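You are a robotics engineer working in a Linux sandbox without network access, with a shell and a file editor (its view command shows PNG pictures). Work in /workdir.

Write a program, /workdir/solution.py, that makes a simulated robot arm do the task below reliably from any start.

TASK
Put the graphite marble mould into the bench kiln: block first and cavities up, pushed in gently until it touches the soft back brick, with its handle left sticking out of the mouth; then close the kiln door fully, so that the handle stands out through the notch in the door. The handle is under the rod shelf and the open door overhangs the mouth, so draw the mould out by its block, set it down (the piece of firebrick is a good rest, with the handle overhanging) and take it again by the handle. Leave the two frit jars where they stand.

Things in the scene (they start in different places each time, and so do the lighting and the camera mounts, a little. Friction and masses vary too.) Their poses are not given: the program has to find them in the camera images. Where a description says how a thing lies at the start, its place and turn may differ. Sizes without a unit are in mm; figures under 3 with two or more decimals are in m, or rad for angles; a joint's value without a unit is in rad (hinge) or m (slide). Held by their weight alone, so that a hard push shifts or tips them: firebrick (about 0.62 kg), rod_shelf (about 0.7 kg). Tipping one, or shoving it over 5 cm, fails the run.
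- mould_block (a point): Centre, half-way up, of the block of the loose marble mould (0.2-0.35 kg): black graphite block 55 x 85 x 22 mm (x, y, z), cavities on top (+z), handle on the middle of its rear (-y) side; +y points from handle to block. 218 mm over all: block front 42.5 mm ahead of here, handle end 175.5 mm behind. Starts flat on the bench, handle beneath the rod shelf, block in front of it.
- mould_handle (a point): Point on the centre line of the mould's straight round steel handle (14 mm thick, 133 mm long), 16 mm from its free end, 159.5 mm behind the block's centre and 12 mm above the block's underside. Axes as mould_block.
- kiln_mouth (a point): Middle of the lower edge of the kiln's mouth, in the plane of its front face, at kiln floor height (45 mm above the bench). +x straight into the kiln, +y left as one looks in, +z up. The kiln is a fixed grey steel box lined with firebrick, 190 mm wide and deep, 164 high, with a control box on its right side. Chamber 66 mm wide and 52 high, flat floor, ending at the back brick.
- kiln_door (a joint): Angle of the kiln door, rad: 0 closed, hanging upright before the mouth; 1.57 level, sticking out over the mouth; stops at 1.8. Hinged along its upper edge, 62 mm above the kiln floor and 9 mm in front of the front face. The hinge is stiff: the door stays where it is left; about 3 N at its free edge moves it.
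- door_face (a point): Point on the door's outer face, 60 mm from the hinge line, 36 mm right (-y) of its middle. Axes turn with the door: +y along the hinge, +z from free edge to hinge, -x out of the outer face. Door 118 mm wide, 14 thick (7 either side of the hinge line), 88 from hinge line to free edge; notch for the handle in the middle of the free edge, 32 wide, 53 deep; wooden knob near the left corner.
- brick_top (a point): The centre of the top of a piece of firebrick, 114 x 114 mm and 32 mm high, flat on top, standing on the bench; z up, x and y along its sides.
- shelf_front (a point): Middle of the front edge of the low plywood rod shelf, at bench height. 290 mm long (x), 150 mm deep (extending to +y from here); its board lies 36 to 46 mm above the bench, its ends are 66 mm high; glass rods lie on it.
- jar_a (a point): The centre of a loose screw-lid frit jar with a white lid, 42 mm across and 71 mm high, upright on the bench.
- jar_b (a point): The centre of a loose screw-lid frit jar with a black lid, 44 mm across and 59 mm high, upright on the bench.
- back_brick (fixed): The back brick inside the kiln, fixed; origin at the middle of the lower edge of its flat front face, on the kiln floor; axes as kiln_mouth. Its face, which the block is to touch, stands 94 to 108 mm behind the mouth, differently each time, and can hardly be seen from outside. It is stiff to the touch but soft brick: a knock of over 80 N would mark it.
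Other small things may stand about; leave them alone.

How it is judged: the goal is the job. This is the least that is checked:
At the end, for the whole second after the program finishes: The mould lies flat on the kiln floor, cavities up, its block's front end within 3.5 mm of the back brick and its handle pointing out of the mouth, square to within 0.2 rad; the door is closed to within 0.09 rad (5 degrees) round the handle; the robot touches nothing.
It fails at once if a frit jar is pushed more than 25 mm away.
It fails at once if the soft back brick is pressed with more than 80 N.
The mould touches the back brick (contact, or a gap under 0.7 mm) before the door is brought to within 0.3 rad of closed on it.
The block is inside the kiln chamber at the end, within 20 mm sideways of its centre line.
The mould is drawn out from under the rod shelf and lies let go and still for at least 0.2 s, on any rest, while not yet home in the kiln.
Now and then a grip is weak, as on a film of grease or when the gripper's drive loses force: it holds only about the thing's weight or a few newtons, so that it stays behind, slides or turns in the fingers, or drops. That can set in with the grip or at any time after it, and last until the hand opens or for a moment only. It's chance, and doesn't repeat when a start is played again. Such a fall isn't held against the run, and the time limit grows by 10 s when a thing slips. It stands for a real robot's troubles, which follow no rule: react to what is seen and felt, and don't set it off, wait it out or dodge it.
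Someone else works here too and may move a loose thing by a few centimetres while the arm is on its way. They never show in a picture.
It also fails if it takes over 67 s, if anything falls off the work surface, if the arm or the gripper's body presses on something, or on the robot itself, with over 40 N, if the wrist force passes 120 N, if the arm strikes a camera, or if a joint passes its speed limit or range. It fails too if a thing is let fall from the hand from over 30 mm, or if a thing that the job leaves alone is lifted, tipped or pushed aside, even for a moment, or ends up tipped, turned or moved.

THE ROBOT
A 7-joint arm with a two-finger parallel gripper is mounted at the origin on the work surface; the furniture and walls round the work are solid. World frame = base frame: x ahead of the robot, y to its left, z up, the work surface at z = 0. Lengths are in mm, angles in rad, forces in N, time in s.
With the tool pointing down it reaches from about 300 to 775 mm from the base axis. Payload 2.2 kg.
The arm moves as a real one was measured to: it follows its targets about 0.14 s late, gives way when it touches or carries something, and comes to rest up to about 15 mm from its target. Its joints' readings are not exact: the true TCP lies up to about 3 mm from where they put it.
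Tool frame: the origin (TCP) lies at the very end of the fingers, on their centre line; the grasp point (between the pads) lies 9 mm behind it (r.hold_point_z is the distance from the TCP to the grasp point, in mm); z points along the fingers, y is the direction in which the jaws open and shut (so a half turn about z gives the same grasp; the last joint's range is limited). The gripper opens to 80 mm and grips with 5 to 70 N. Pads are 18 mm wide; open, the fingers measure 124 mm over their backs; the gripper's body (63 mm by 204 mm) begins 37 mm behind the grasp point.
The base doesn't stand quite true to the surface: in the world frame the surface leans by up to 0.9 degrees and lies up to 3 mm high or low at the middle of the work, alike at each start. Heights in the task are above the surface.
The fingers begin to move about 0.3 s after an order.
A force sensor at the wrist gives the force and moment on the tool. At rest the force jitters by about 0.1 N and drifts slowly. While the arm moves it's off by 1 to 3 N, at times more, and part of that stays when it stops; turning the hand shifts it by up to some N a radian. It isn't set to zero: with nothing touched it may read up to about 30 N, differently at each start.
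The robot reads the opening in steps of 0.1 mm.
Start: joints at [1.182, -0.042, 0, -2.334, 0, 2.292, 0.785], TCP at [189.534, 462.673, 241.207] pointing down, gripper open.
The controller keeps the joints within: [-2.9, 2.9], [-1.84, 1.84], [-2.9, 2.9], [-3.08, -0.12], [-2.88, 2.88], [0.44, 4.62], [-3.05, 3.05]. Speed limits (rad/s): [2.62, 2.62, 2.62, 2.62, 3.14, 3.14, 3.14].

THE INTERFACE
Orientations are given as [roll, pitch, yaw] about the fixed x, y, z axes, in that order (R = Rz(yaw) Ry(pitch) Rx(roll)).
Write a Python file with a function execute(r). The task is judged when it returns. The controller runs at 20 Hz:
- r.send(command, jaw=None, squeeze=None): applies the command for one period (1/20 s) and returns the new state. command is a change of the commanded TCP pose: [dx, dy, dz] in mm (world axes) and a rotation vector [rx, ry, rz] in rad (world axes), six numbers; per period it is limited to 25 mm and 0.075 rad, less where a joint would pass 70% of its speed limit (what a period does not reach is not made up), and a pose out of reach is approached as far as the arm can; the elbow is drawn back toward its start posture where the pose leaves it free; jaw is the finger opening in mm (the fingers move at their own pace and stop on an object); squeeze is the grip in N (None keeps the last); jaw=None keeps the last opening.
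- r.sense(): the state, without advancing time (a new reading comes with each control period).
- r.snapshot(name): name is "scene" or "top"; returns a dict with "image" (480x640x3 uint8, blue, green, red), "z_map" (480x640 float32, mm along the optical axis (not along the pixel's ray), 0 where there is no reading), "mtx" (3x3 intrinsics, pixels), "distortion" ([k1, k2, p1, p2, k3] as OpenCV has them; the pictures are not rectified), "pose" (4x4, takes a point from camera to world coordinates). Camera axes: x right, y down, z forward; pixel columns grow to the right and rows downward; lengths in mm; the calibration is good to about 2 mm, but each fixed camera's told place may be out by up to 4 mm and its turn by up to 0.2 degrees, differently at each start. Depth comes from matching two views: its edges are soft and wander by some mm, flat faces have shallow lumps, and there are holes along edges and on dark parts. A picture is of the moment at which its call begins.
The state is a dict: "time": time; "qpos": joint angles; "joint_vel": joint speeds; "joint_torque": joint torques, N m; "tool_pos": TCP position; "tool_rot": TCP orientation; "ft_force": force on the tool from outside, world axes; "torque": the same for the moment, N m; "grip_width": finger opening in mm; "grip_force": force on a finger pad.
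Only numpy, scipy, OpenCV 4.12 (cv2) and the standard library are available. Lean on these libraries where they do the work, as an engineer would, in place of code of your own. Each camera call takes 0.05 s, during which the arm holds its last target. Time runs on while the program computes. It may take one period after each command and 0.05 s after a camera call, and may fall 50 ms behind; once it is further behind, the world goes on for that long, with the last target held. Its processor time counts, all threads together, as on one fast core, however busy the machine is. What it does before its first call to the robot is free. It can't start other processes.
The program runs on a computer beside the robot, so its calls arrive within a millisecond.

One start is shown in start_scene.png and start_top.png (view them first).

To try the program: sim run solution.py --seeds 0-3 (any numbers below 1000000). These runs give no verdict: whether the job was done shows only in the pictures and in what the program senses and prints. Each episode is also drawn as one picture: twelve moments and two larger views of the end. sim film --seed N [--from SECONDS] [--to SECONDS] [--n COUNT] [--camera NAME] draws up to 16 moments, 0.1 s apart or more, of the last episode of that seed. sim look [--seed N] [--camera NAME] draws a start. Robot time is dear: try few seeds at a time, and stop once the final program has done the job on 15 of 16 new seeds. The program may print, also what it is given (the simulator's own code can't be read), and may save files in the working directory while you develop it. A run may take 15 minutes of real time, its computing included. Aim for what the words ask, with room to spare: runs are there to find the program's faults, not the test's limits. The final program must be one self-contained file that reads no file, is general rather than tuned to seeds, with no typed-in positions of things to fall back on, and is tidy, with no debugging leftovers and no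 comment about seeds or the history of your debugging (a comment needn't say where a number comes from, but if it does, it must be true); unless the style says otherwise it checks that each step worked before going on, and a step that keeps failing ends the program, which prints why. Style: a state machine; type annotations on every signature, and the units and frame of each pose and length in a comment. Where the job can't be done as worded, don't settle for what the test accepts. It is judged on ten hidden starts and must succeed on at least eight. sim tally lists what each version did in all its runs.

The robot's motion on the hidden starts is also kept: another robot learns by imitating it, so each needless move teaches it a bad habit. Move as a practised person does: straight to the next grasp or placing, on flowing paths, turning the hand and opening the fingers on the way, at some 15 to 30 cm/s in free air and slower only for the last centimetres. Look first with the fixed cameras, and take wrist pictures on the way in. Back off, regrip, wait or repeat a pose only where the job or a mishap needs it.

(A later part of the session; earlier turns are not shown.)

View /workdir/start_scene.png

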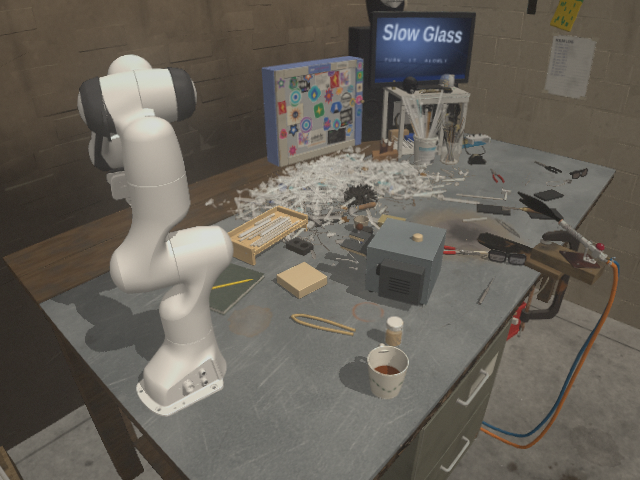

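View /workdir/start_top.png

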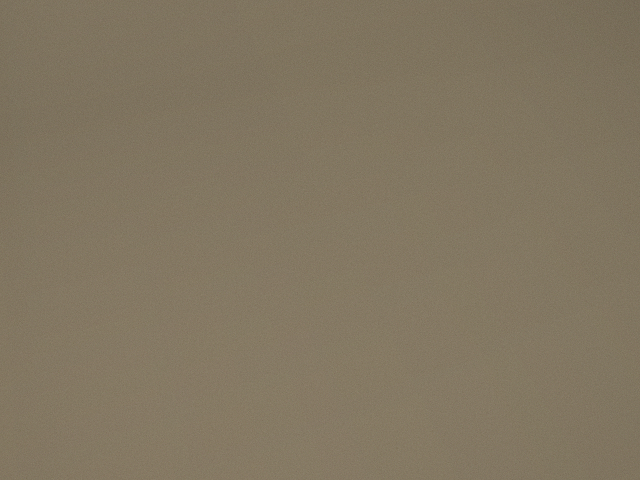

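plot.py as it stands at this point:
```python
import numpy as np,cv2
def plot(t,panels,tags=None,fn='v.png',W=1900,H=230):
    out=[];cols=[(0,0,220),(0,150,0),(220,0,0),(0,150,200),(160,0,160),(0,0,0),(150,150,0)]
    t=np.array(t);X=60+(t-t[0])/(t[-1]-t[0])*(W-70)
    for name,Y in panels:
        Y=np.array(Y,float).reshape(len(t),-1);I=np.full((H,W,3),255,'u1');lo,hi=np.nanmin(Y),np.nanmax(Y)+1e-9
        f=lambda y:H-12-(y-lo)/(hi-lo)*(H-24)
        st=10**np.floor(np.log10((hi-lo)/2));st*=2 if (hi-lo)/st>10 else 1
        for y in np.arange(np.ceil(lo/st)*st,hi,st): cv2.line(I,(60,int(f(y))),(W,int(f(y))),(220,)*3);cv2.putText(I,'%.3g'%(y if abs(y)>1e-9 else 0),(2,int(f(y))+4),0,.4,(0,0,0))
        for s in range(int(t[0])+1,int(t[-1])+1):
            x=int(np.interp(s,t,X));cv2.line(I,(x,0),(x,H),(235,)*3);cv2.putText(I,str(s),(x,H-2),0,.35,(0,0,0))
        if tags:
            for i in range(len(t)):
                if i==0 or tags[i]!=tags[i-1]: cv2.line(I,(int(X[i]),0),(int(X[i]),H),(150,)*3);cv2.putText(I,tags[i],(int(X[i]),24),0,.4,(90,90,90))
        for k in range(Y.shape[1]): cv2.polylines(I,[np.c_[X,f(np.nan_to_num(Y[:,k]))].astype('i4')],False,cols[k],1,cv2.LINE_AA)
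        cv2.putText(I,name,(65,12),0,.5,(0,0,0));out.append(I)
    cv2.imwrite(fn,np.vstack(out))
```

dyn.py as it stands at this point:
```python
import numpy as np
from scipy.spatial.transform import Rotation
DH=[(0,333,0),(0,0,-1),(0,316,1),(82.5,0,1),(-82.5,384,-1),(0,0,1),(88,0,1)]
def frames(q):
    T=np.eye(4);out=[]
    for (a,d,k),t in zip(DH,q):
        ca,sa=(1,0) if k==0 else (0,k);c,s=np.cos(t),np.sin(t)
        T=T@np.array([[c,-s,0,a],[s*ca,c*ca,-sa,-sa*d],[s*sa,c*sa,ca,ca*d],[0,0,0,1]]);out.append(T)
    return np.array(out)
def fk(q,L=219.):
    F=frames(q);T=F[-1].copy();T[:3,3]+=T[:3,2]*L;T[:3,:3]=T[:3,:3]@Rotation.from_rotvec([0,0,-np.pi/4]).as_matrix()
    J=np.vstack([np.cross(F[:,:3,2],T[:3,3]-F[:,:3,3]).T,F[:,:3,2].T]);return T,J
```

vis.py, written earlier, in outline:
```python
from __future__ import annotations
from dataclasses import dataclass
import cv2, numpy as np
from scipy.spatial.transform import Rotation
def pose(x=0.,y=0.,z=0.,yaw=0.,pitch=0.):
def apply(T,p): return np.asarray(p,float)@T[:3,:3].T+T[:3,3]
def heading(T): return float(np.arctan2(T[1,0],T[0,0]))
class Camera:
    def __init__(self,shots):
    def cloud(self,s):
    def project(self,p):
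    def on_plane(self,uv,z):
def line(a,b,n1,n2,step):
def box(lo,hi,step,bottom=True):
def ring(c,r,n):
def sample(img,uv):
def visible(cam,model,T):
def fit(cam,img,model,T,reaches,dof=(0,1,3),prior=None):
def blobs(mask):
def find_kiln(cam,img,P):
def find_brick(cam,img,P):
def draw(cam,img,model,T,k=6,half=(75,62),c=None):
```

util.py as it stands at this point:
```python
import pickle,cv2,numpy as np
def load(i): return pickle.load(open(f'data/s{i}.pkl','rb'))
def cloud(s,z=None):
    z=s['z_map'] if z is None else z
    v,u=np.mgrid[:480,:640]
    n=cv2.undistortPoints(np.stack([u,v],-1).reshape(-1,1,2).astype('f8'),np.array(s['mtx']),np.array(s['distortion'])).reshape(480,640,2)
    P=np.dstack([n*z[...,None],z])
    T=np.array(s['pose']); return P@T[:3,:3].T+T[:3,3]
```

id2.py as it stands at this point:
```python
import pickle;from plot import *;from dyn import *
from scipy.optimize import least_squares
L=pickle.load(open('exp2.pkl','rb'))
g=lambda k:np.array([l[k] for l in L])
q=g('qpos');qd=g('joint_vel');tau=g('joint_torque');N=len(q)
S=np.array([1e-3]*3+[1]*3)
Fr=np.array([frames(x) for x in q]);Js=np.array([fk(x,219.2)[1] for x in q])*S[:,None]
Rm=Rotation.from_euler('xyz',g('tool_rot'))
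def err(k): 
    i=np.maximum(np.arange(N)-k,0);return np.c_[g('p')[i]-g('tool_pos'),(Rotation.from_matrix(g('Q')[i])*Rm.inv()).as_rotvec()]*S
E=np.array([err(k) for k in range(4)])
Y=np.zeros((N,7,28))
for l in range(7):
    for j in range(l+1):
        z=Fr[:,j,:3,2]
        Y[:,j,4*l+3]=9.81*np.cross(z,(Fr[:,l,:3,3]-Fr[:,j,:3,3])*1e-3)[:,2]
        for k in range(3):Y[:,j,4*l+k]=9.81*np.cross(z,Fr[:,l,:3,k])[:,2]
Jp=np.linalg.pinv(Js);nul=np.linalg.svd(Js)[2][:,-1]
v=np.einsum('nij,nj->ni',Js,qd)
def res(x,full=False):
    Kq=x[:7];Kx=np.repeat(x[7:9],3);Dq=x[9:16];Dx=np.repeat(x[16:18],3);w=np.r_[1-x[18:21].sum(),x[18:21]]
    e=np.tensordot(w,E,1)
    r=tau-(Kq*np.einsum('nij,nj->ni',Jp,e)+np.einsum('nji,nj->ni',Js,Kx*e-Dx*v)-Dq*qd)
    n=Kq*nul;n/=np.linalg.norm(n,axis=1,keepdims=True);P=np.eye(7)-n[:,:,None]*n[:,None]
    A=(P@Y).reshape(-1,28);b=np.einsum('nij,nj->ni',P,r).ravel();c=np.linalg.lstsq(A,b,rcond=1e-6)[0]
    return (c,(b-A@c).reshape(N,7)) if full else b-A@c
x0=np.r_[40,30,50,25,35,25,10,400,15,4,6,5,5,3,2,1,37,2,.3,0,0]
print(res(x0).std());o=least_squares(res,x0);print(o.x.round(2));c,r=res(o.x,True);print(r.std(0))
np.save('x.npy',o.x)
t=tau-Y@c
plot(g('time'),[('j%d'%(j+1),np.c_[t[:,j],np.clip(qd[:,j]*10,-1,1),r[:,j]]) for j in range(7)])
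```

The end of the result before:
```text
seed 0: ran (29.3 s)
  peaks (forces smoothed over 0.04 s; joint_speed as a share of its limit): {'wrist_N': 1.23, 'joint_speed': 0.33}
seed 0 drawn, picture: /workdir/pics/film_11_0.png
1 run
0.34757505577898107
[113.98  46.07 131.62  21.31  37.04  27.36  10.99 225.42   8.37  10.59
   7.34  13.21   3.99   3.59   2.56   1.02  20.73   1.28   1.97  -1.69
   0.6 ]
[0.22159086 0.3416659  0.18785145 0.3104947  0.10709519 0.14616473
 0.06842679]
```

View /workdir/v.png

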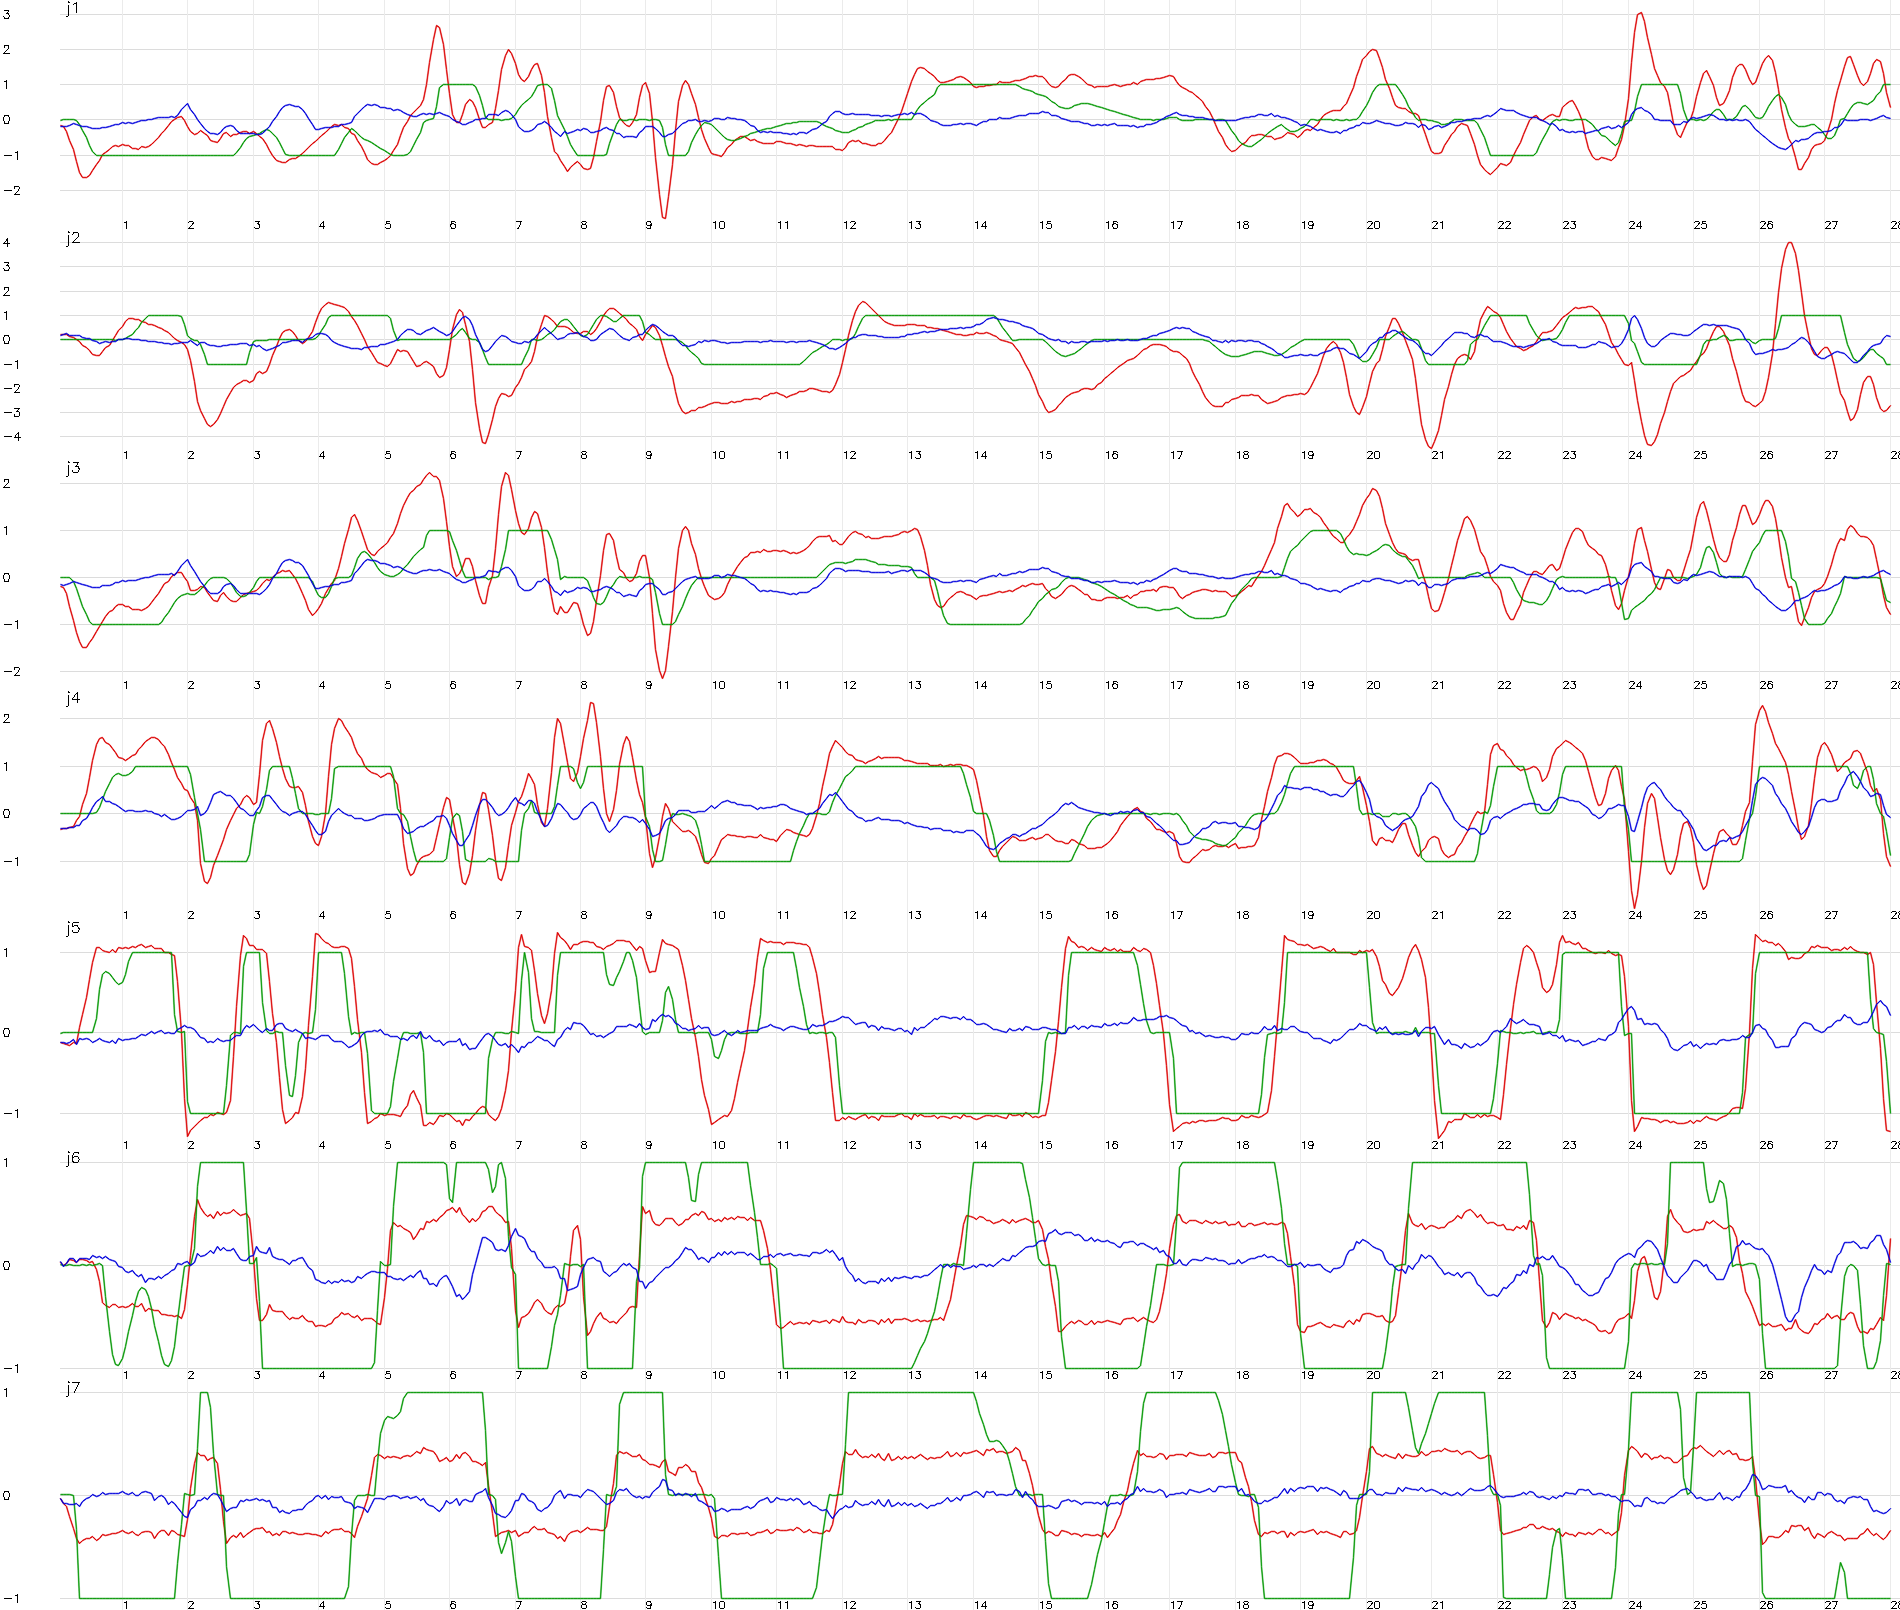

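```bash
cd /workdir; cat > id3.py <<'E'
exec(open('id2.py').read().split("def res(")[0])
# physical model: gravity + inertia + friction, on moving samples
ms=[4.97,.647,3.23,3.59,1.23,1.67,.735+.73]
cs=np.array([[.0039,.002,-.047],[-.003,-.029,.003],[.0275,.039,-.0665],[-.053,.104,.027],[-.012,.041,-.038],[.06,-.014,-.01],[0,0,.11]])
Is=[.01,.02,.025,.022,.025,.004,.01]
def mass(q):
    F=frames(q);M=np.zeros((7,7));z=F[:,:3,2];o=F[:,:3,3]*1e-3
    for l in range(7):
        c=o[l]+F[l,:3,:3]@cs[l];Jv=np.zeros((3,7));Jw=np.zeros((3,7));Jv[:,:l+1]=np.cross(z[:l+1],c-o[:l+1]).T;Jw[:,:l+1]=z[:l+1].T
        M+=ms[l]*Jv.T@Jv+Is[l]*Jw.T@Jw
    return M
qdd=np.gradient(qd,.05,axis=0);Mq=np.array([mass(a)@b for a,b in zip(q,qdd)])
I7=np.eye(7)
A=np.concatenate([Y,Mq[...,None],qdd[...,None]*I7,np.sign(qd)[...,None]*I7,qd[...,None]*I7,np.ones((N,1,1))*I7],2)
m=(abs(qd)>.02);c=np.linalg.lstsq(A[m],tau[m],rcond=1e-7)[0]
print('M',c[28].round(2),'\narm',c[29:36].round(2),'\nfric',c[36:43].round(2),'\nvisc',c[43:50].round(2),'\noff',c[50:].round(2),[(tau-A@c)[m[:,j],j].std().round(2) for j in range(7)])
t=tau-Y@c[:28]
def res(x,mode):
    Kq=x[:7];Kx=np.repeat(x[7:9],3)*mode;Dq=x[9:16];Dx=np.repeat(x[16:18],3)*mode;w=np.r_[1-x[18:20].sum(),x[18:20],0]
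    e=np.tensordot(w,E,1)
    r=t-(Kq*np.einsum('nij,nj->ni',Jp,e)+np.einsum('nji,nj->ni',Js,Kx*e-Dx*v)-Dq*qd)
    n=Kq*nul;n/=np.linalg.norm(n,axis=1,keepdims=True);P=np.eye(7)-n[:,:,None]*n[:,None]
    A=(P@Y).reshape(-1,28);b=np.einsum('nij,nj->ni',P,r).ravel();c=np.linalg.lstsq(A,b,rcond=1e-6)[0]
    return b-A@c
x0=np.r_[40,30,50,25,35,25,10,400,15,4,6,5,5,3,2,1,37,2,.3,0]
for mode in (0,1):
    o=least_squares(res,x0,args=(mode,));print(o.x.round(2),o.fun.reshape(N,7).std(0).round(2))
# per joint regression on everything
dq=np.einsum('nij,knj->kni',Jp,E)
for j in (1,3,4,5,6):
    A=np.c_[dq[0],qd,dq[1,:,j]-dq[0,:,j],dq[2,:,j]-dq[0,:,j],Y[:,j]];k=np.linalg.lstsq(A,t[:,j],rcond=1e-6)[0];print(j+1,k[:7].round(0),k[7:16].round(1),(t[:,j]-A@k).std().round(3))
E
python3 id3.py
```

```text
M 1.03 
arm [0.29 0.31 0.11 0.19 0.02 0.06 0.03] 
fric [0.91 1.42 0.75 0.87 1.09 0.5  0.39] 
visc [-0.31  0.23 -0.42 -0.2  -0.09 -0.08 -0.03] 
off [ 0.23 -1.26  0.17  0.65  0.02  0.05  0.  ] [np.float64(0.07), np.float64(0.07), np.float64(0.05), np.float64(0.06), np.float64(0.02), np.float64(0.02), np.float64(0.02)]
[ 1.85070000e+02  5.63700000e+01  1.83080000e+02  2.96100000e+01
  4.33000000e+01  1.74300000e+01  1.45700000e+01 -6.69219338e+07
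 -4.01487305e+07  2.00200000e+01  9.01000000e+00  1.57000000e+01
  4.92000000e+00  5.02000000e+00  1.44000000e+00  1.65000000e+00
  3.70000000e+01  2.00000000e+00  5.00000000e-01 -1.20000000e-01] [0.26 0.57 0.25 0.49 0.18 0.16 0.11]
[ 1.1584e+02  4.5630e+01  1.3346e+02  2.1340e+01  3.6500e+01  2.7270e+01
  1.0910e+01  2.2376e+02  8.4000e+00  1.1400e+01  7.4200e+00  1.4140e+01
  4.1000e+00  3.6700e+00  2.6800e+00  1.0600e+00  2.1360e+01  1.3300e+00
  5.7000e-01 -1.4000e-01] [0.22 0.34 0.19 0.31 0.11 0.15 0.07]
2 [-12. 127.  -4. -66.   5. -15.   1.] [  1.4 -15.8   0.6   7.1  -0.9   1.9   0.2  22.4   5.5] 0.196
4 [ 25. -65.   6. 100.  -8.  21.  -2.] [ -1.9   6.5  -2.1 -13.3   1.5  -2.4  -0.2  22.   -4.9] 0.225
5 [-7. -1.  2. -2. 48. -4.  6.] [ 1.   0.5 -0.8 -0.3 -4.9  0.4 -0.9 29.1 -3.2] 0.088
6 [  5. -10.  10.  15.  -1.  33.   2.] [-0.6  1.7 -1.8 -2.2 -0.  -3.4 -0.4  1.2  7.5] 0.097
7 [-6. -2. -3.  3.  7.  1. 21.] [ 1.1  0.3  0.5 -0.5 -1.  -0.  -2.4  1.2  3.2] 0.059
```

```bash
cd /workdir; cat > sur.py <<'E'
import pickle;from plot import *;from dyn import *;from vis import pose
src=open('id3.py').read();exec(src[src.index('ms=['):src.index('qdd=')])
S=np.array([1e-3]*3+[1]*3);FL=np.diag([-1.,1,-1,1])
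q0=np.array([1.182,-.042,0,-2.334,0,2.292,.785])
r=np.radians;t58=-r(58)
W=[([500,335,70,r(-82),0],250,0),([500,335,15,r(-82),0],120,0),([500,335,3,r(-82),0],30,1),(None,12,1),([500,335,12,r(-82),0],60,1),([520,195,12,r(-82),0],160,1),([480,100,70,r(-75),0],220,0),([425,0,50,r(-70),0],200,0),([425,0,35,r(-70),0],30,1),(None,12,1),([425,0,75,r(-70),0],150,0),([372,140,85,r(-70),t58],250,0),([378,125,40,r(-70),t58],90,1),(None,12,1),([378,125,65,r(-70),t58],100,0),([490,80,65,r(-70),t58],200,0),([515,11,65,r(-70),t58],120,1),([525,-17,65,r(-70),t58],50,2),([555,-99,60,r(-70),t58],70,2),(None,10,1)]
c=np.array([189.5,462.7,241.2,1.182-np.pi,0]);C=[c.copy()]*10;wt=[0]*10
for g,v,w in W:
    if g is None: C+=[c.copy()]*v;wt+=[w]*v;continue
    while True:
        d=g-c;n=max(np.linalg.norm(d[:3]),250*np.linalg.norm(d[3:]))
        if n<1e-6:break
        c=c+d*min(1,v*.05/n);C.append(c);wt.append(w)
C=np.array(C);h=np.hanning(10)[1:-1];h/=h.sum();D=np.array([h@C[i-8:i] for i in range(8,len(C))]);wt=np.array(wt)[1:len(D)+1]
Q=[];q=q0.copy()
for d in D:
    X=pose(*d)@FL
    for it in range(3):
        T,J=fk(q,219.2);J=J*S[:,None];e=np.r_[X[:3,3]-T[:3,3],Rotation.from_matrix(X[:3,:3]@T[:3,:3].T).as_rotvec()]*S;Jp=np.linalg.pinv(J)
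        q=q+Jp@e+(np.eye(7)-Jp@J)@(q0-q)*.03*(it==0)
    Q.append(q)
Q=np.array(Q);Js=np.array([fk(q,219.2)[1]*S[:,None] for q in Q]);Ms=np.array([mass(q)+np.diag([.29,.31,.11,.19,.02,.06,.03]) for q in Q])
Kq=np.array([116,46,133,21,37,27,11.]);Kx=np.repeat([224,8.4],3);Dq=np.array([11.4,7.4,14,4.1,3.7,2.7,1.06]);Dx=np.repeat([21.4,1.33],3);fr=np.array([.9,1.4,.75,.87,1.09,.5,.39])
def sim(P,fs=1,ks=1,dl=.0,droid=False):
    B=len(P);kp,kd,ki,al,lam,u0,lag=[P[:,i:i+1] for i in range(7)]
    q=np.tile(Q[0],(B,1));v=q*0;I=np.zeros((B,6));qc=q.copy();Es=[];Os=[];f=fr*fs;ft=q*0;rng=np.random.default_rng(0)
    for k in range(len(Q)):
        J=Js[max(k-3,0)];Jp=np.linalg.pinv(J);K=np.diag(Kq)+J.T*Kx@J;Dm=np.diag(Dq)+J.T*Dx@J;Km=np.linalg.inv(K)
        if droid:K=np.diag([40,30,50,25,35,25,10])+J.T*np.repeat([400,15],3)@J;Dm=np.diag([4,6,5,5,3,2,1])+J.T*np.repeat([37,2],3)@J
        at=lambda x:np.stack([np.interp(x[:,0],np.arange(len(Q)),Q[:,j]) for j in range(7)],1)
        qr=at(k-1-lag);vr=(at(k-.5-lag)-at(k-1.5-lag))/.05
        e=(qr-q)@J.T;ed=(vr-v-rng.normal(0,.001,7))@J.T;I+=ki*e
        u=((Q[max(k-1,0)]-Q[max(k-2,0)])/.05@J.T+lam*e)@Jp.T
        off=kp*e+kd*ed+I+(al*fr*np.clip(u/u0,-1,1))@Km@J.T
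        new=Q[k]+off@Jp.T;Es.append(e);Os.append(off)
        n=10;dt=.05/n;A=np.linalg.inv(Ms[k]+dt*Dm*ks)
        for s in range(n):
            t=qc+(new-qc)*np.clip((s+1)/n*1.0-dl if s<n-1 else 1,0,1)
            v=(v@Ms[k]+dt*((t-q)@K*ks+np.array([0,.5,0,-.3,0,0,0])+ft))@A
            for it in range(2):
                for j in range(7):
                    x=np.clip(ft[:,j]-v[:,j]/(A[j,j]*dt),-f[j],f[j]);v=v+(x-ft[:,j])[:,None]*dt*A[j];ft[:,j]=x
            q=q+dt*v
        qc=new
    return np.array(Es)/S,np.array(Os)/S
def cost(P):
    c=0
    for a in ((1,1,0,False),(.75,1.15,.4,False),(1.2,1,.2,True)):
        E,O=sim(P,*a);w=np.array([.15,1,2])[wt][:,None]
        c=c+np.sqrt((w*((E[...,:3]**2).sum(-1)+((200*E[...,3:])**2).sum(-1))).mean(0))+.5*np.sqrt((np.diff(E[...,:3],2,axis=0)**2).sum(-1).mean(0))*3
    return np.nan_to_num(c/3,nan=1e9)
if __name__=='__main__':
    base=np.array([[0,0,.12,0,0,.01,2.],[1,.05,.2,0,0,.01,2]]);print(cost(base))
    mu=np.array([.8,.06,.2,.7,4,.02,2]);sd=np.array([.5,.04,.1,.3,3,.01,.5]);rng=np.random.default_rng(1)
    for it in range(8):
        P=abs(mu+sd*rng.normal(size=(150,7)))+1e-4;c=cost(P);b=P[np.argsort(c)[:15]];mu,sd=b.mean(0),b.std(0)*1.2;print(c.min().round(2),mu.round(3))
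    E,O=sim(np.array([base[0],mu]));t=np.arange(len(E))*.05
    plot(t,[('e0',E[:,0,:3]),('r0',E[:,0,3:]*57),('e',E[:,1,:3]),('r',E[:,1,3:]*57),('off',O[:,1,:3]),('w',wt)])
E
time python3 sur.py
```

View /workdir/v.png

```text
[7.04931424 4.24507578]
2.39 [0.991 0.087 0.131 0.885 3.767 0.021 2.259]
2.14 [1.367 0.128 0.124 0.886 2.603 0.02  2.381]
2.08 [1.539 0.143 0.164 0.96  2.445 0.026 2.405]
2.06 [1.595 0.153 0.166 0.987 2.446 0.026 2.35 ]
2.04 [1.628 0.155 0.156 0.989 2.244 0.026 2.323]
2.04 [1.623 0.157 0.165 0.988 2.202 0.027 2.336]
2.04 [1.644 0.156 0.166 0.998 2.234 0.027 2.335]
2.04 [1.677 0.154 0.132 0.994 2.38  0.028 2.336]

real	0m17.620s
user	0m18.018s
sys	0m0.164s
```

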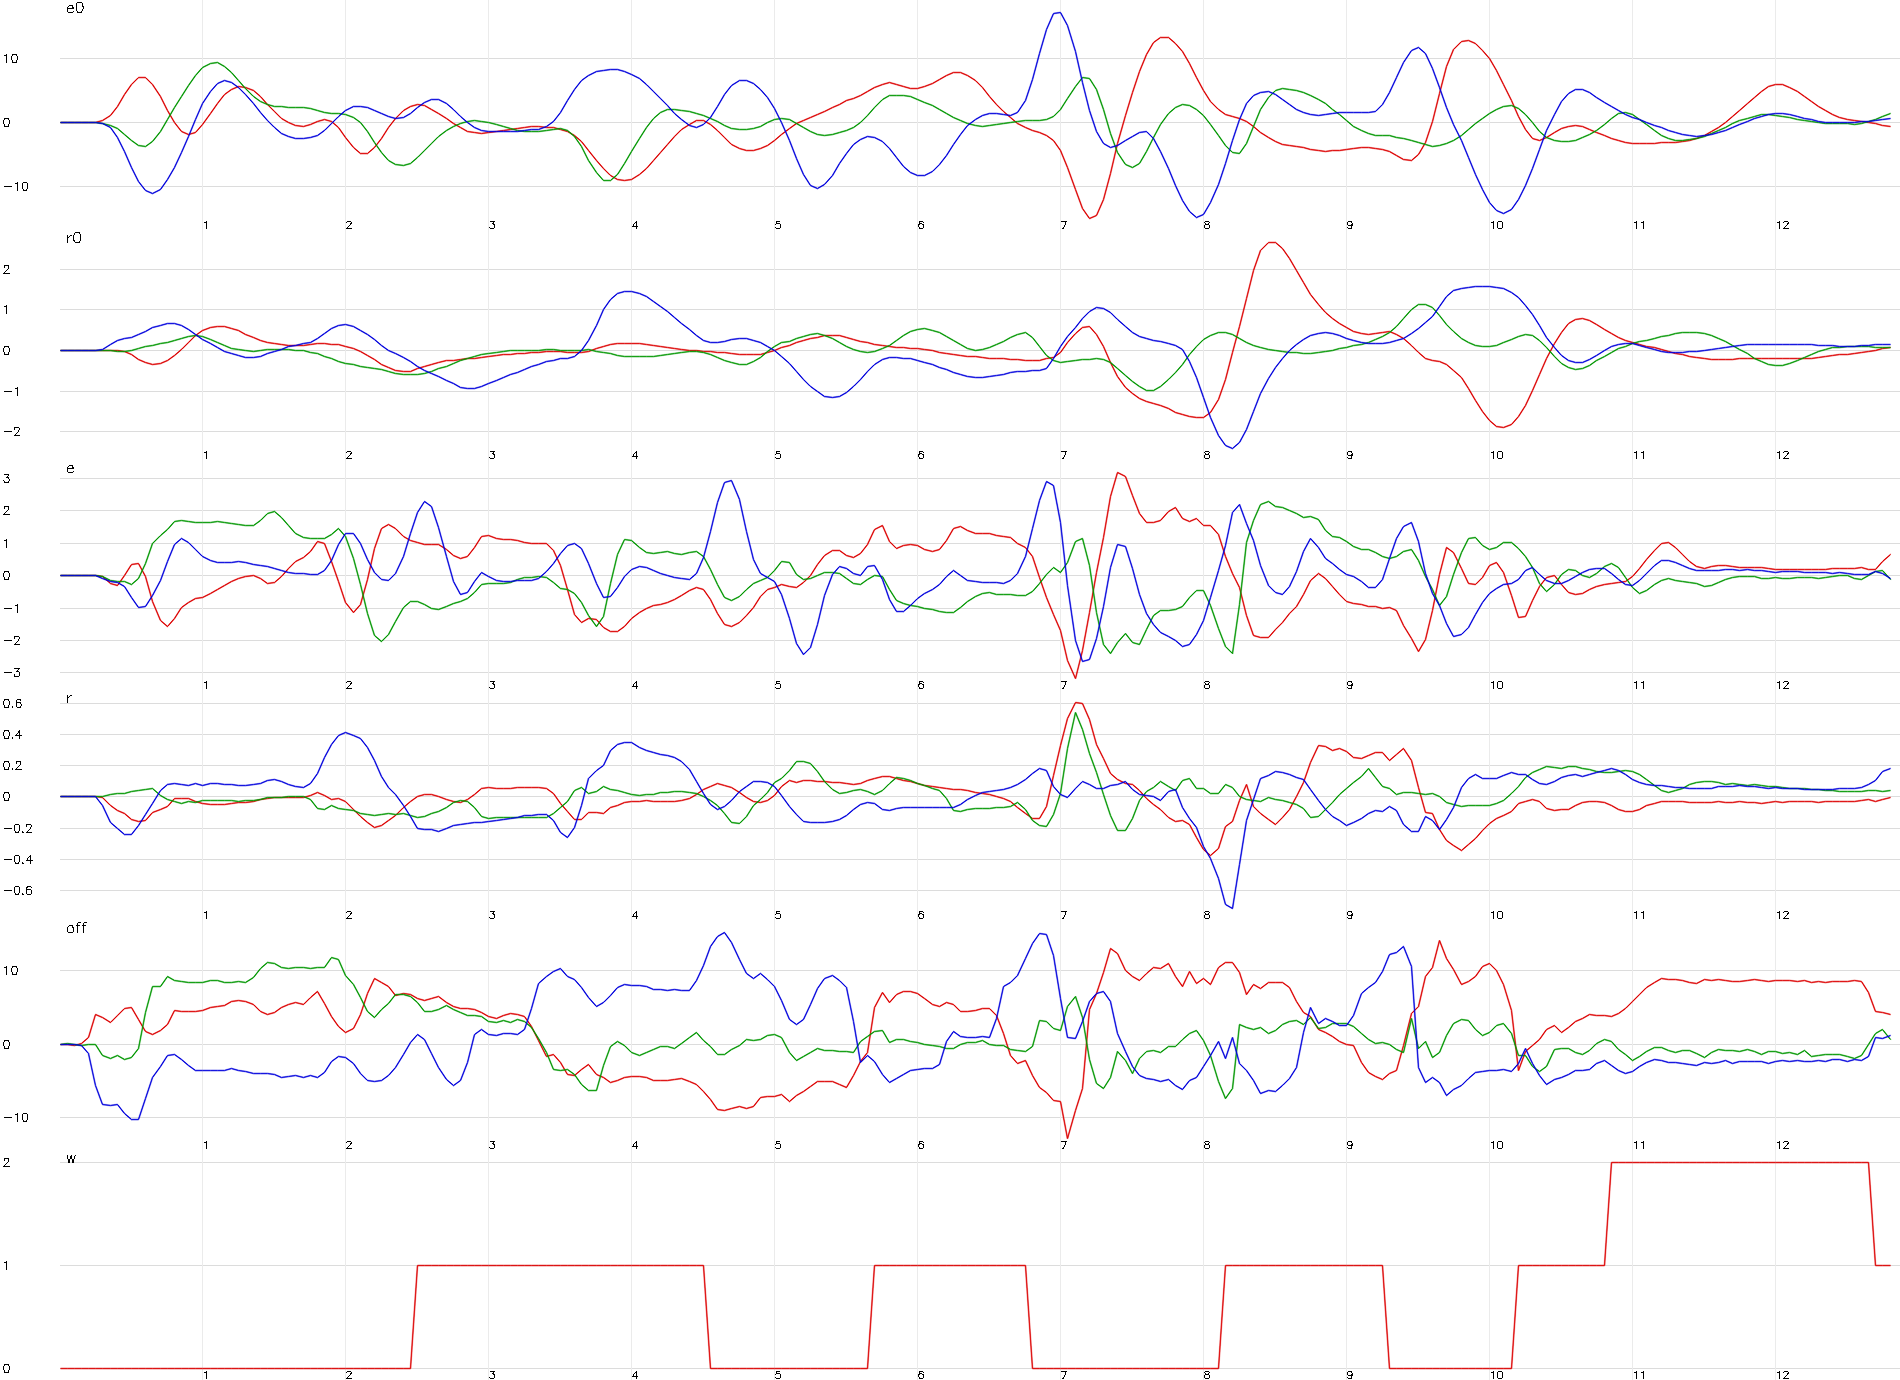

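```bash
cd /workdir; cat > m1.py <<'E'
from vis import *;from util import load;import pickle
L,pics,B,K,Br=pickle.load(open('exp1.pkl','rb'))
cam=Camera(load(3)['scene'][:3]);print(cam.bench[:3,2:].ravel(),B[:3,2:].ravel())
BL=np.array(list(BLOCK)+ring([21.5,0,22],14,8)+ring([-15,0,22],10,6))
G=pose(-159.5,0,12,0,-np.radians(58))@pose(0,0,-8.8);t=[]
for n,s,H,st in pics[3:7]:
    img=s['image'].astype('f4');M=pose(0,0,-3.15)@H@np.linalg.inv(G)
    if n in('handle','gripped'): M=pose(*M[:2,3],32,heading(M))
    T,q,_=fit(cam,img,BL,M,(4,3,2,1.5,1.5));print(n,(np.linalg.inv(M)@T)[:3,3].round(1),np.degrees(heading(T)-heading(M)).round(1),q)
    t.append(rect(cam,img,T,[1,0,0],[0,1,0],[-100,0,12],160,45,5))
cv2.imwrite('v.png',np.vstack(t).astype('u1'))
g=lambda k:np.array([l[k] for l in L]);tm=g('time')
def mean(a,b):m=(tm>a)&(tm<b);return g('ft_force')[m].mean(0),g('torque')[m].mean(0),g('q')[m].mean(0)
for a,b in (((6.1,6.5),(8.1,8.6)),((18.3,18.9),(21,21.6)),((33.9,34.3),(29,30)),((4.2,4.7),(5.1,5.5)),((29,30),(31.1,31.4))):
    x,y=mean(*a),mean(*b);R=pose(yaw=y[2][3])[:3,:3];print((y[0]-x[0])@R,(y[1]-x[1])@R)
t=[];u=[]
for i in range(8):
    d=load(i);cam=Camera(d['scene'][:3]);img=d['scene'][0]['image'].astype('f4');P=cam.cloud(d['scene'][0]);K=find_kiln(cam,img,P)[0]
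    t.append(cv2.resize(d['scene'][0]['image'][190:275,205:300],None,fx=5,fy=5,interpolation=cv2.INTER_CUBIC))
    a=rect(cam,img,K,[1,0,0],[0,0,1],[-60,42,120],79.1,60,3)[:360,:475];u.append(a.astype('u1'))
cv2.imwrite('v2.png',np.vstack([np.hstack(t[:4]),np.hstack(t[4:]),np.hstack(u[:4]),np.hstack(u[4:])]))
E
python3 m1.py
```

View /workdir/v.png

View /workdir/v2.png

```text
[ 0.00190858  0.         -0.00215963  0.          0.99999585 -1.3158978 ] [ 0.00221115  0.         -0.00195902  0.          0.99999564 -1.24444373]
handle [ 2.9 -7.8  0. ] 0.3 0.852848258625863
gripped [1.7 1.2 0. ] -0.6 0.8384882394070715
lifted [ 4.1 -4.8  0. ] -2.3 0.7884208462869852
before [ 3.4 -4.3  0. ] -2.3 0.7631595497979342
[ 0.15470743 -0.04204913 -2.55237527] [ 0.0158924  -0.00290162  0.00031454]
[ 0.00980015 -0.11696133 -2.52159141] [ 0.00472468  0.79197883 -0.01075236]
[-0.21930599 -0.0226527  -2.406347  ] [-0.00363608  0.81398307 -0.00186482]
[ 1.42280248 -2.80472739  6.7199435 ] [-0.99029539 -0.33087027  0.07228117]
[-8.61917895 -1.60763319  1.13043375] [-0.18576322  0.57213121 -0.44984748]
```

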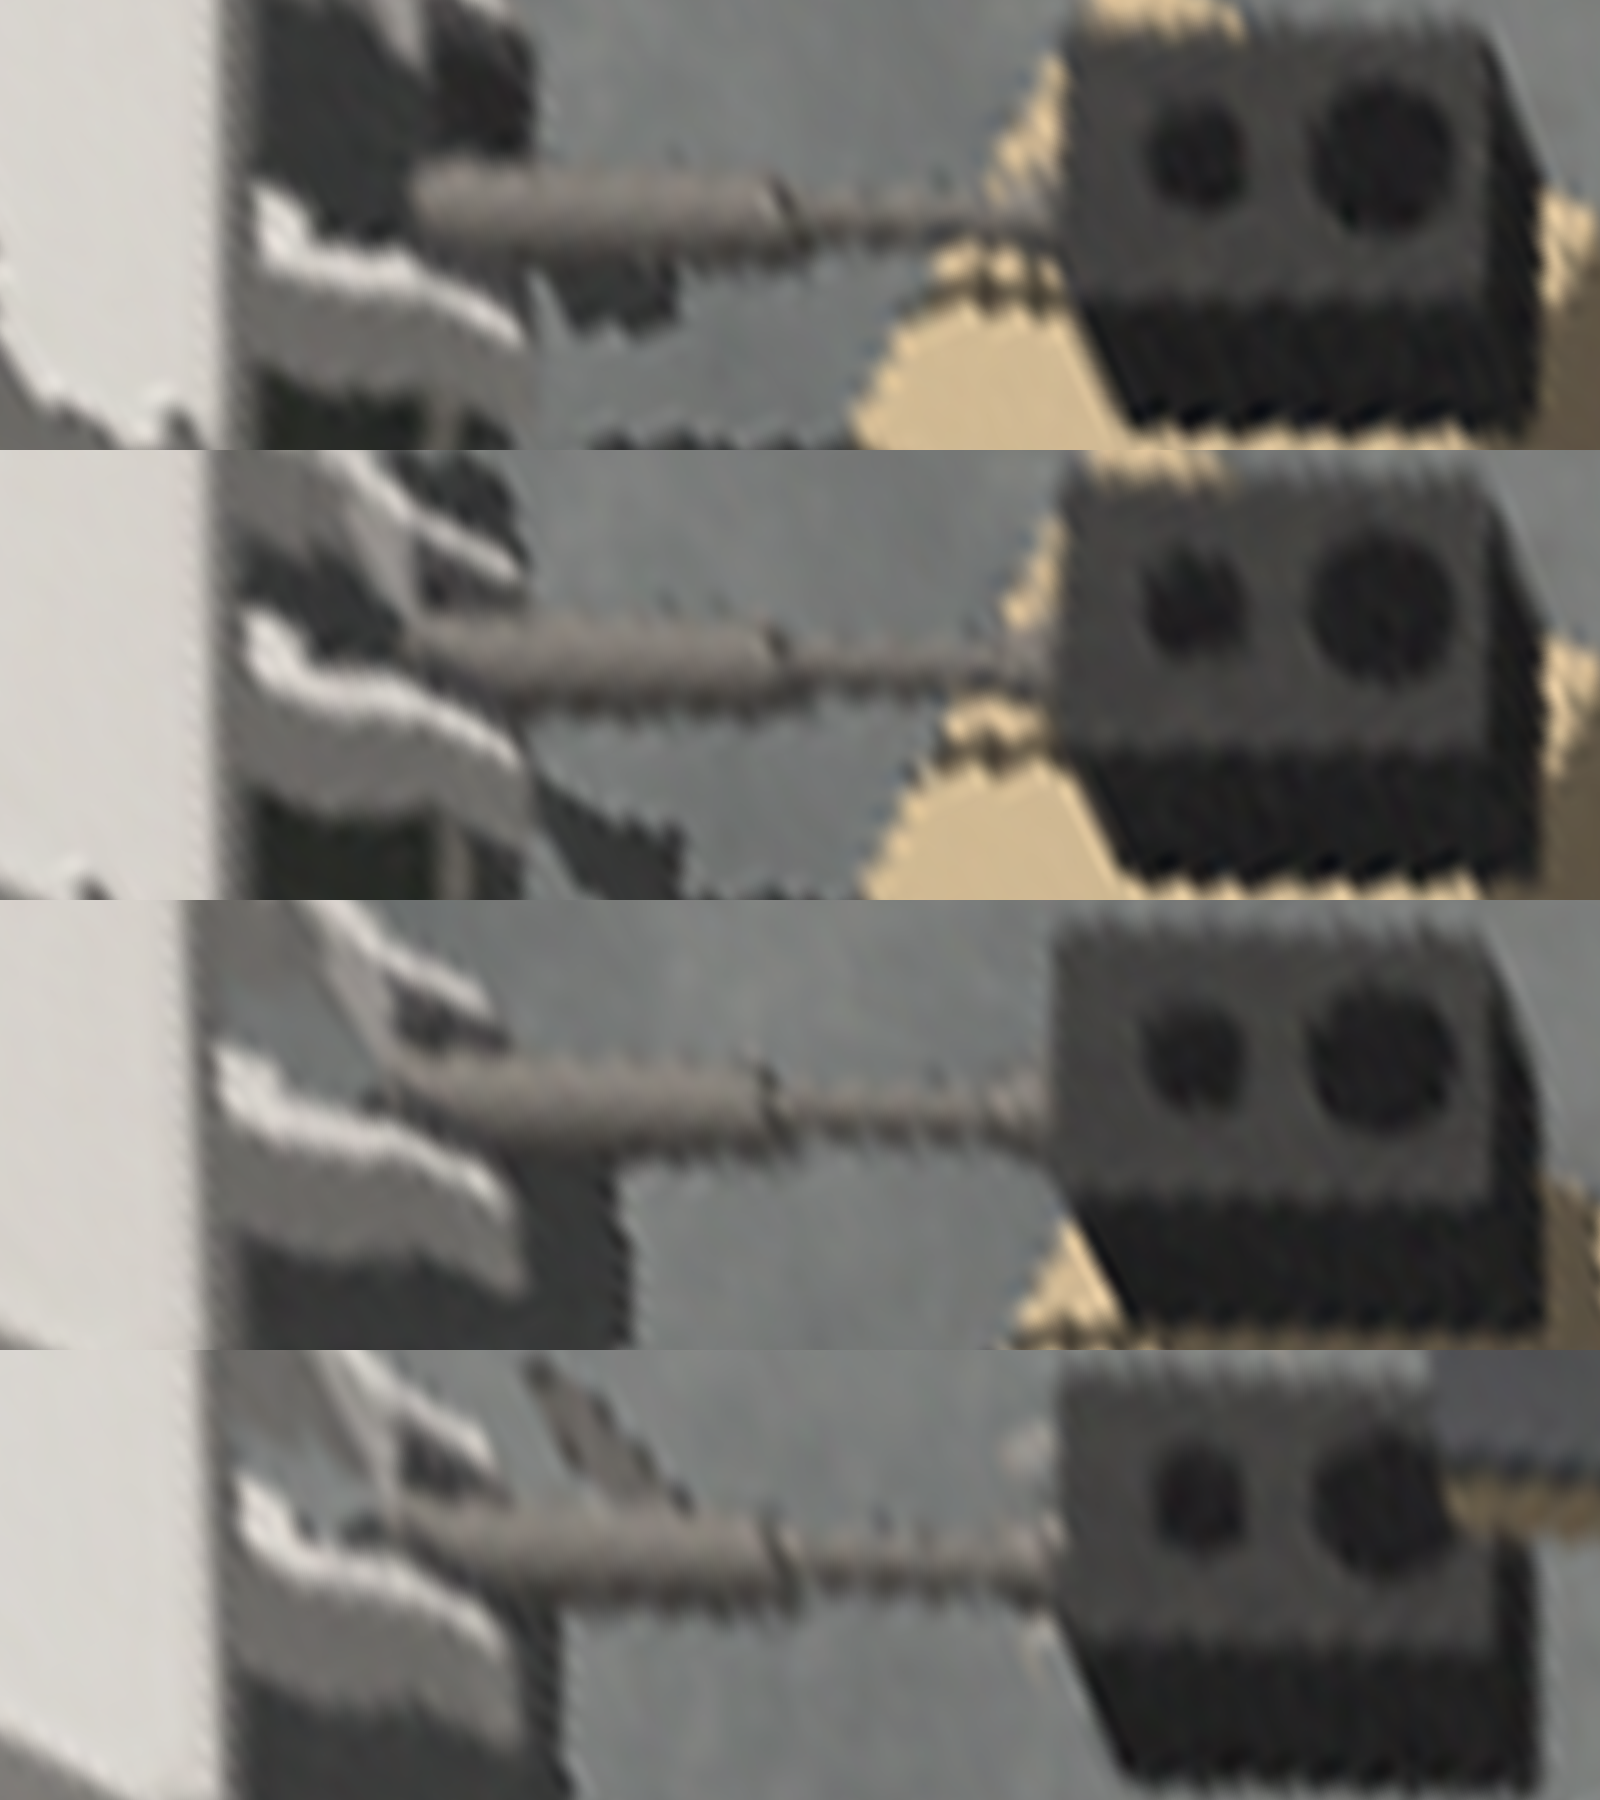

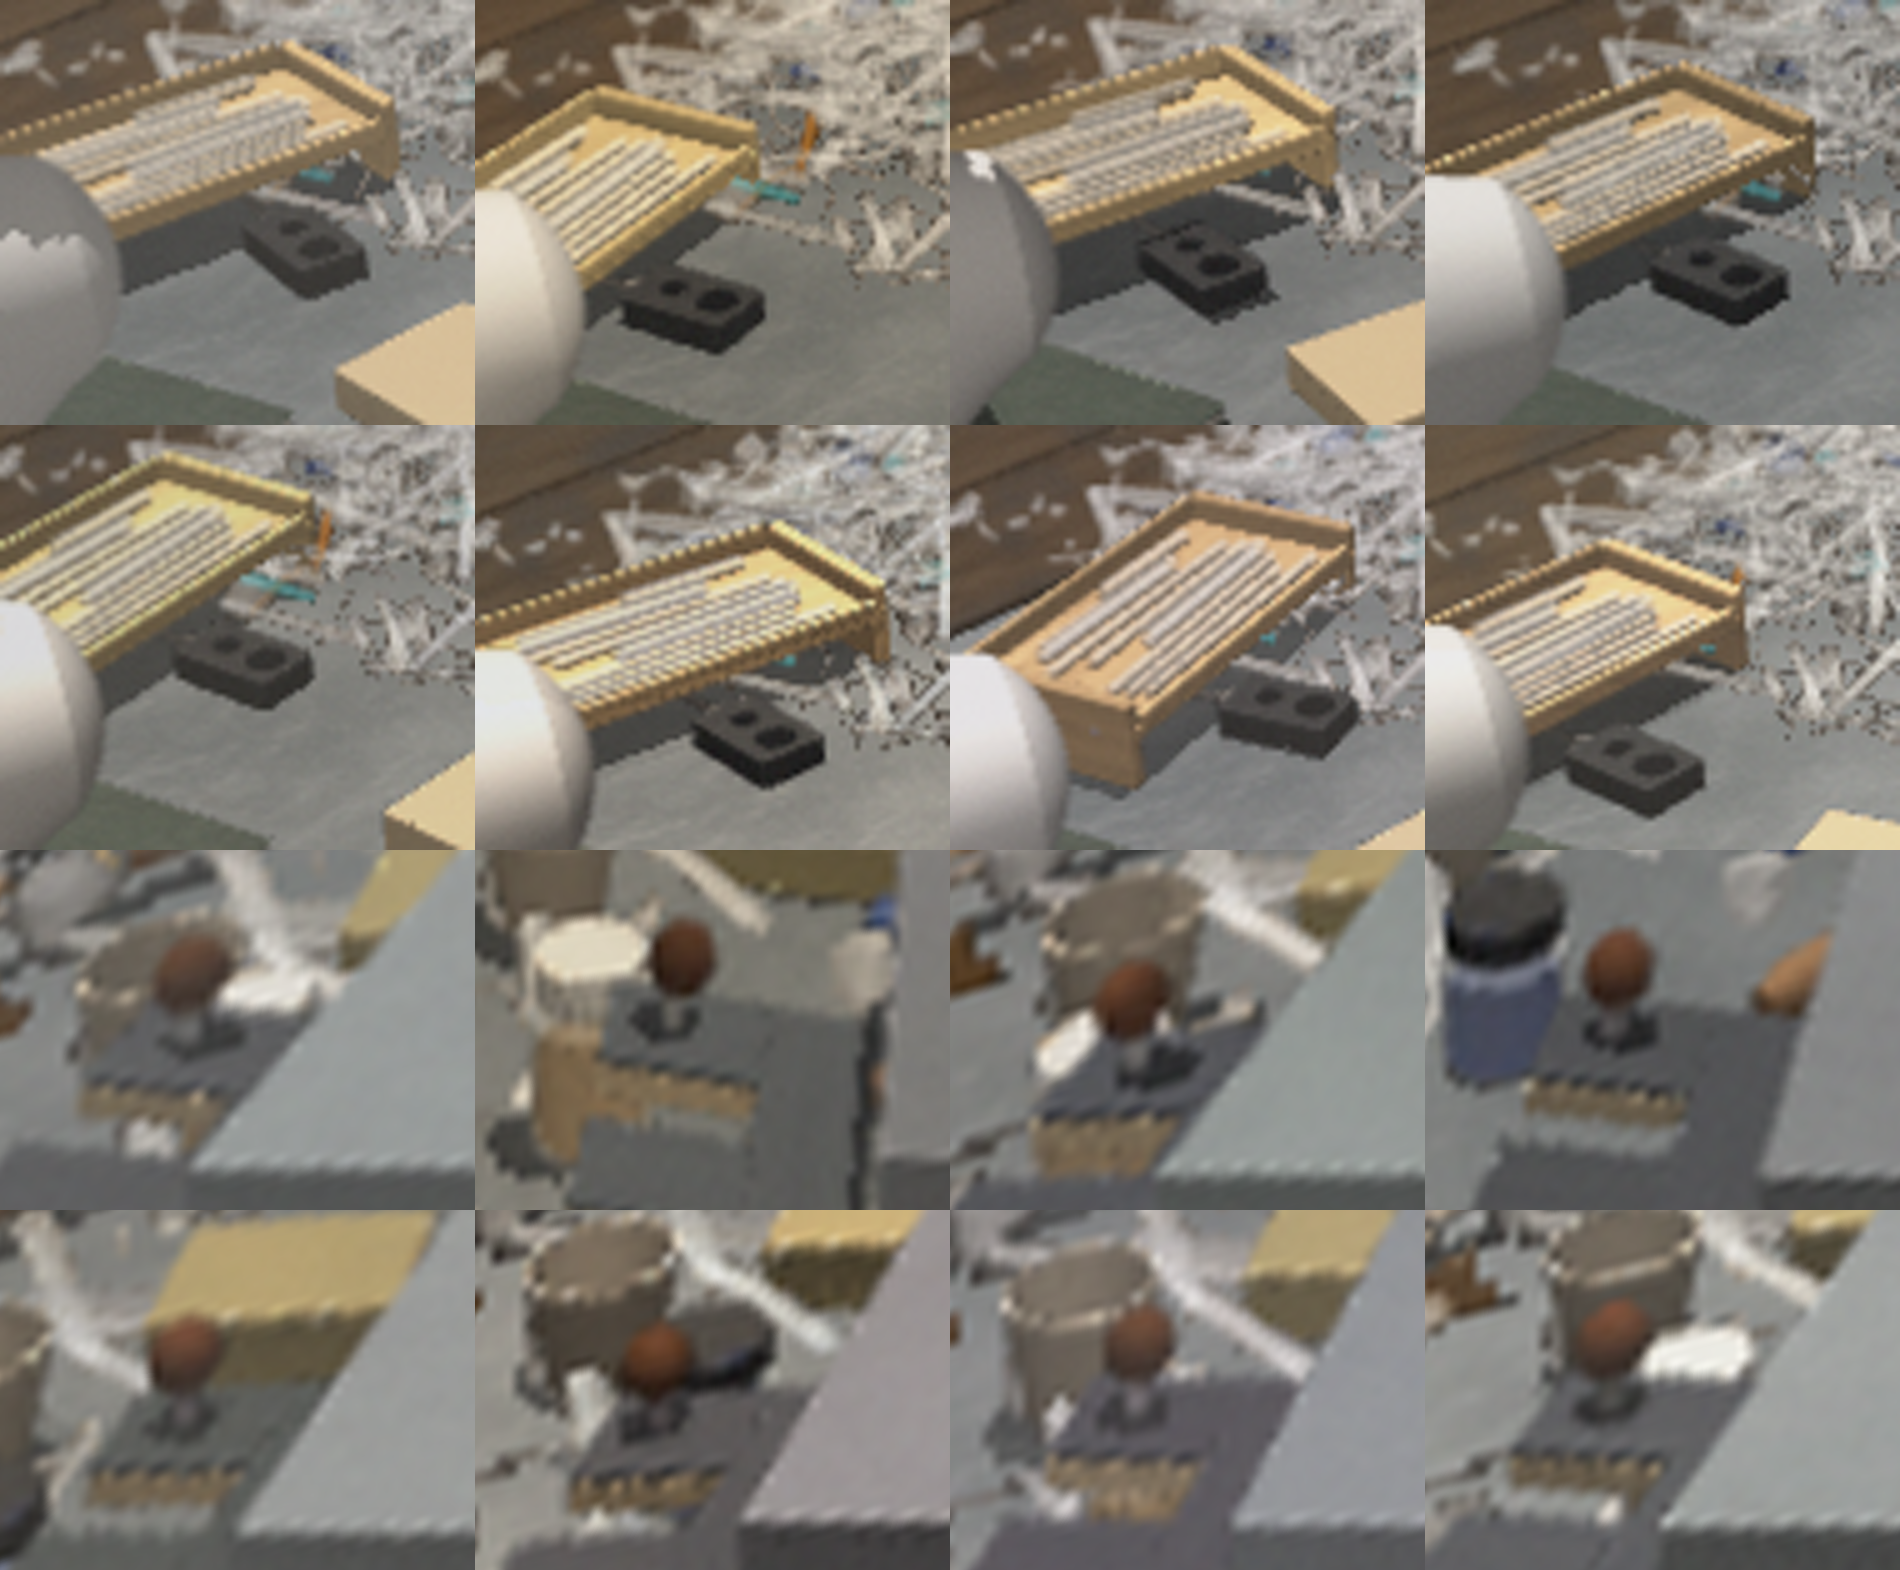

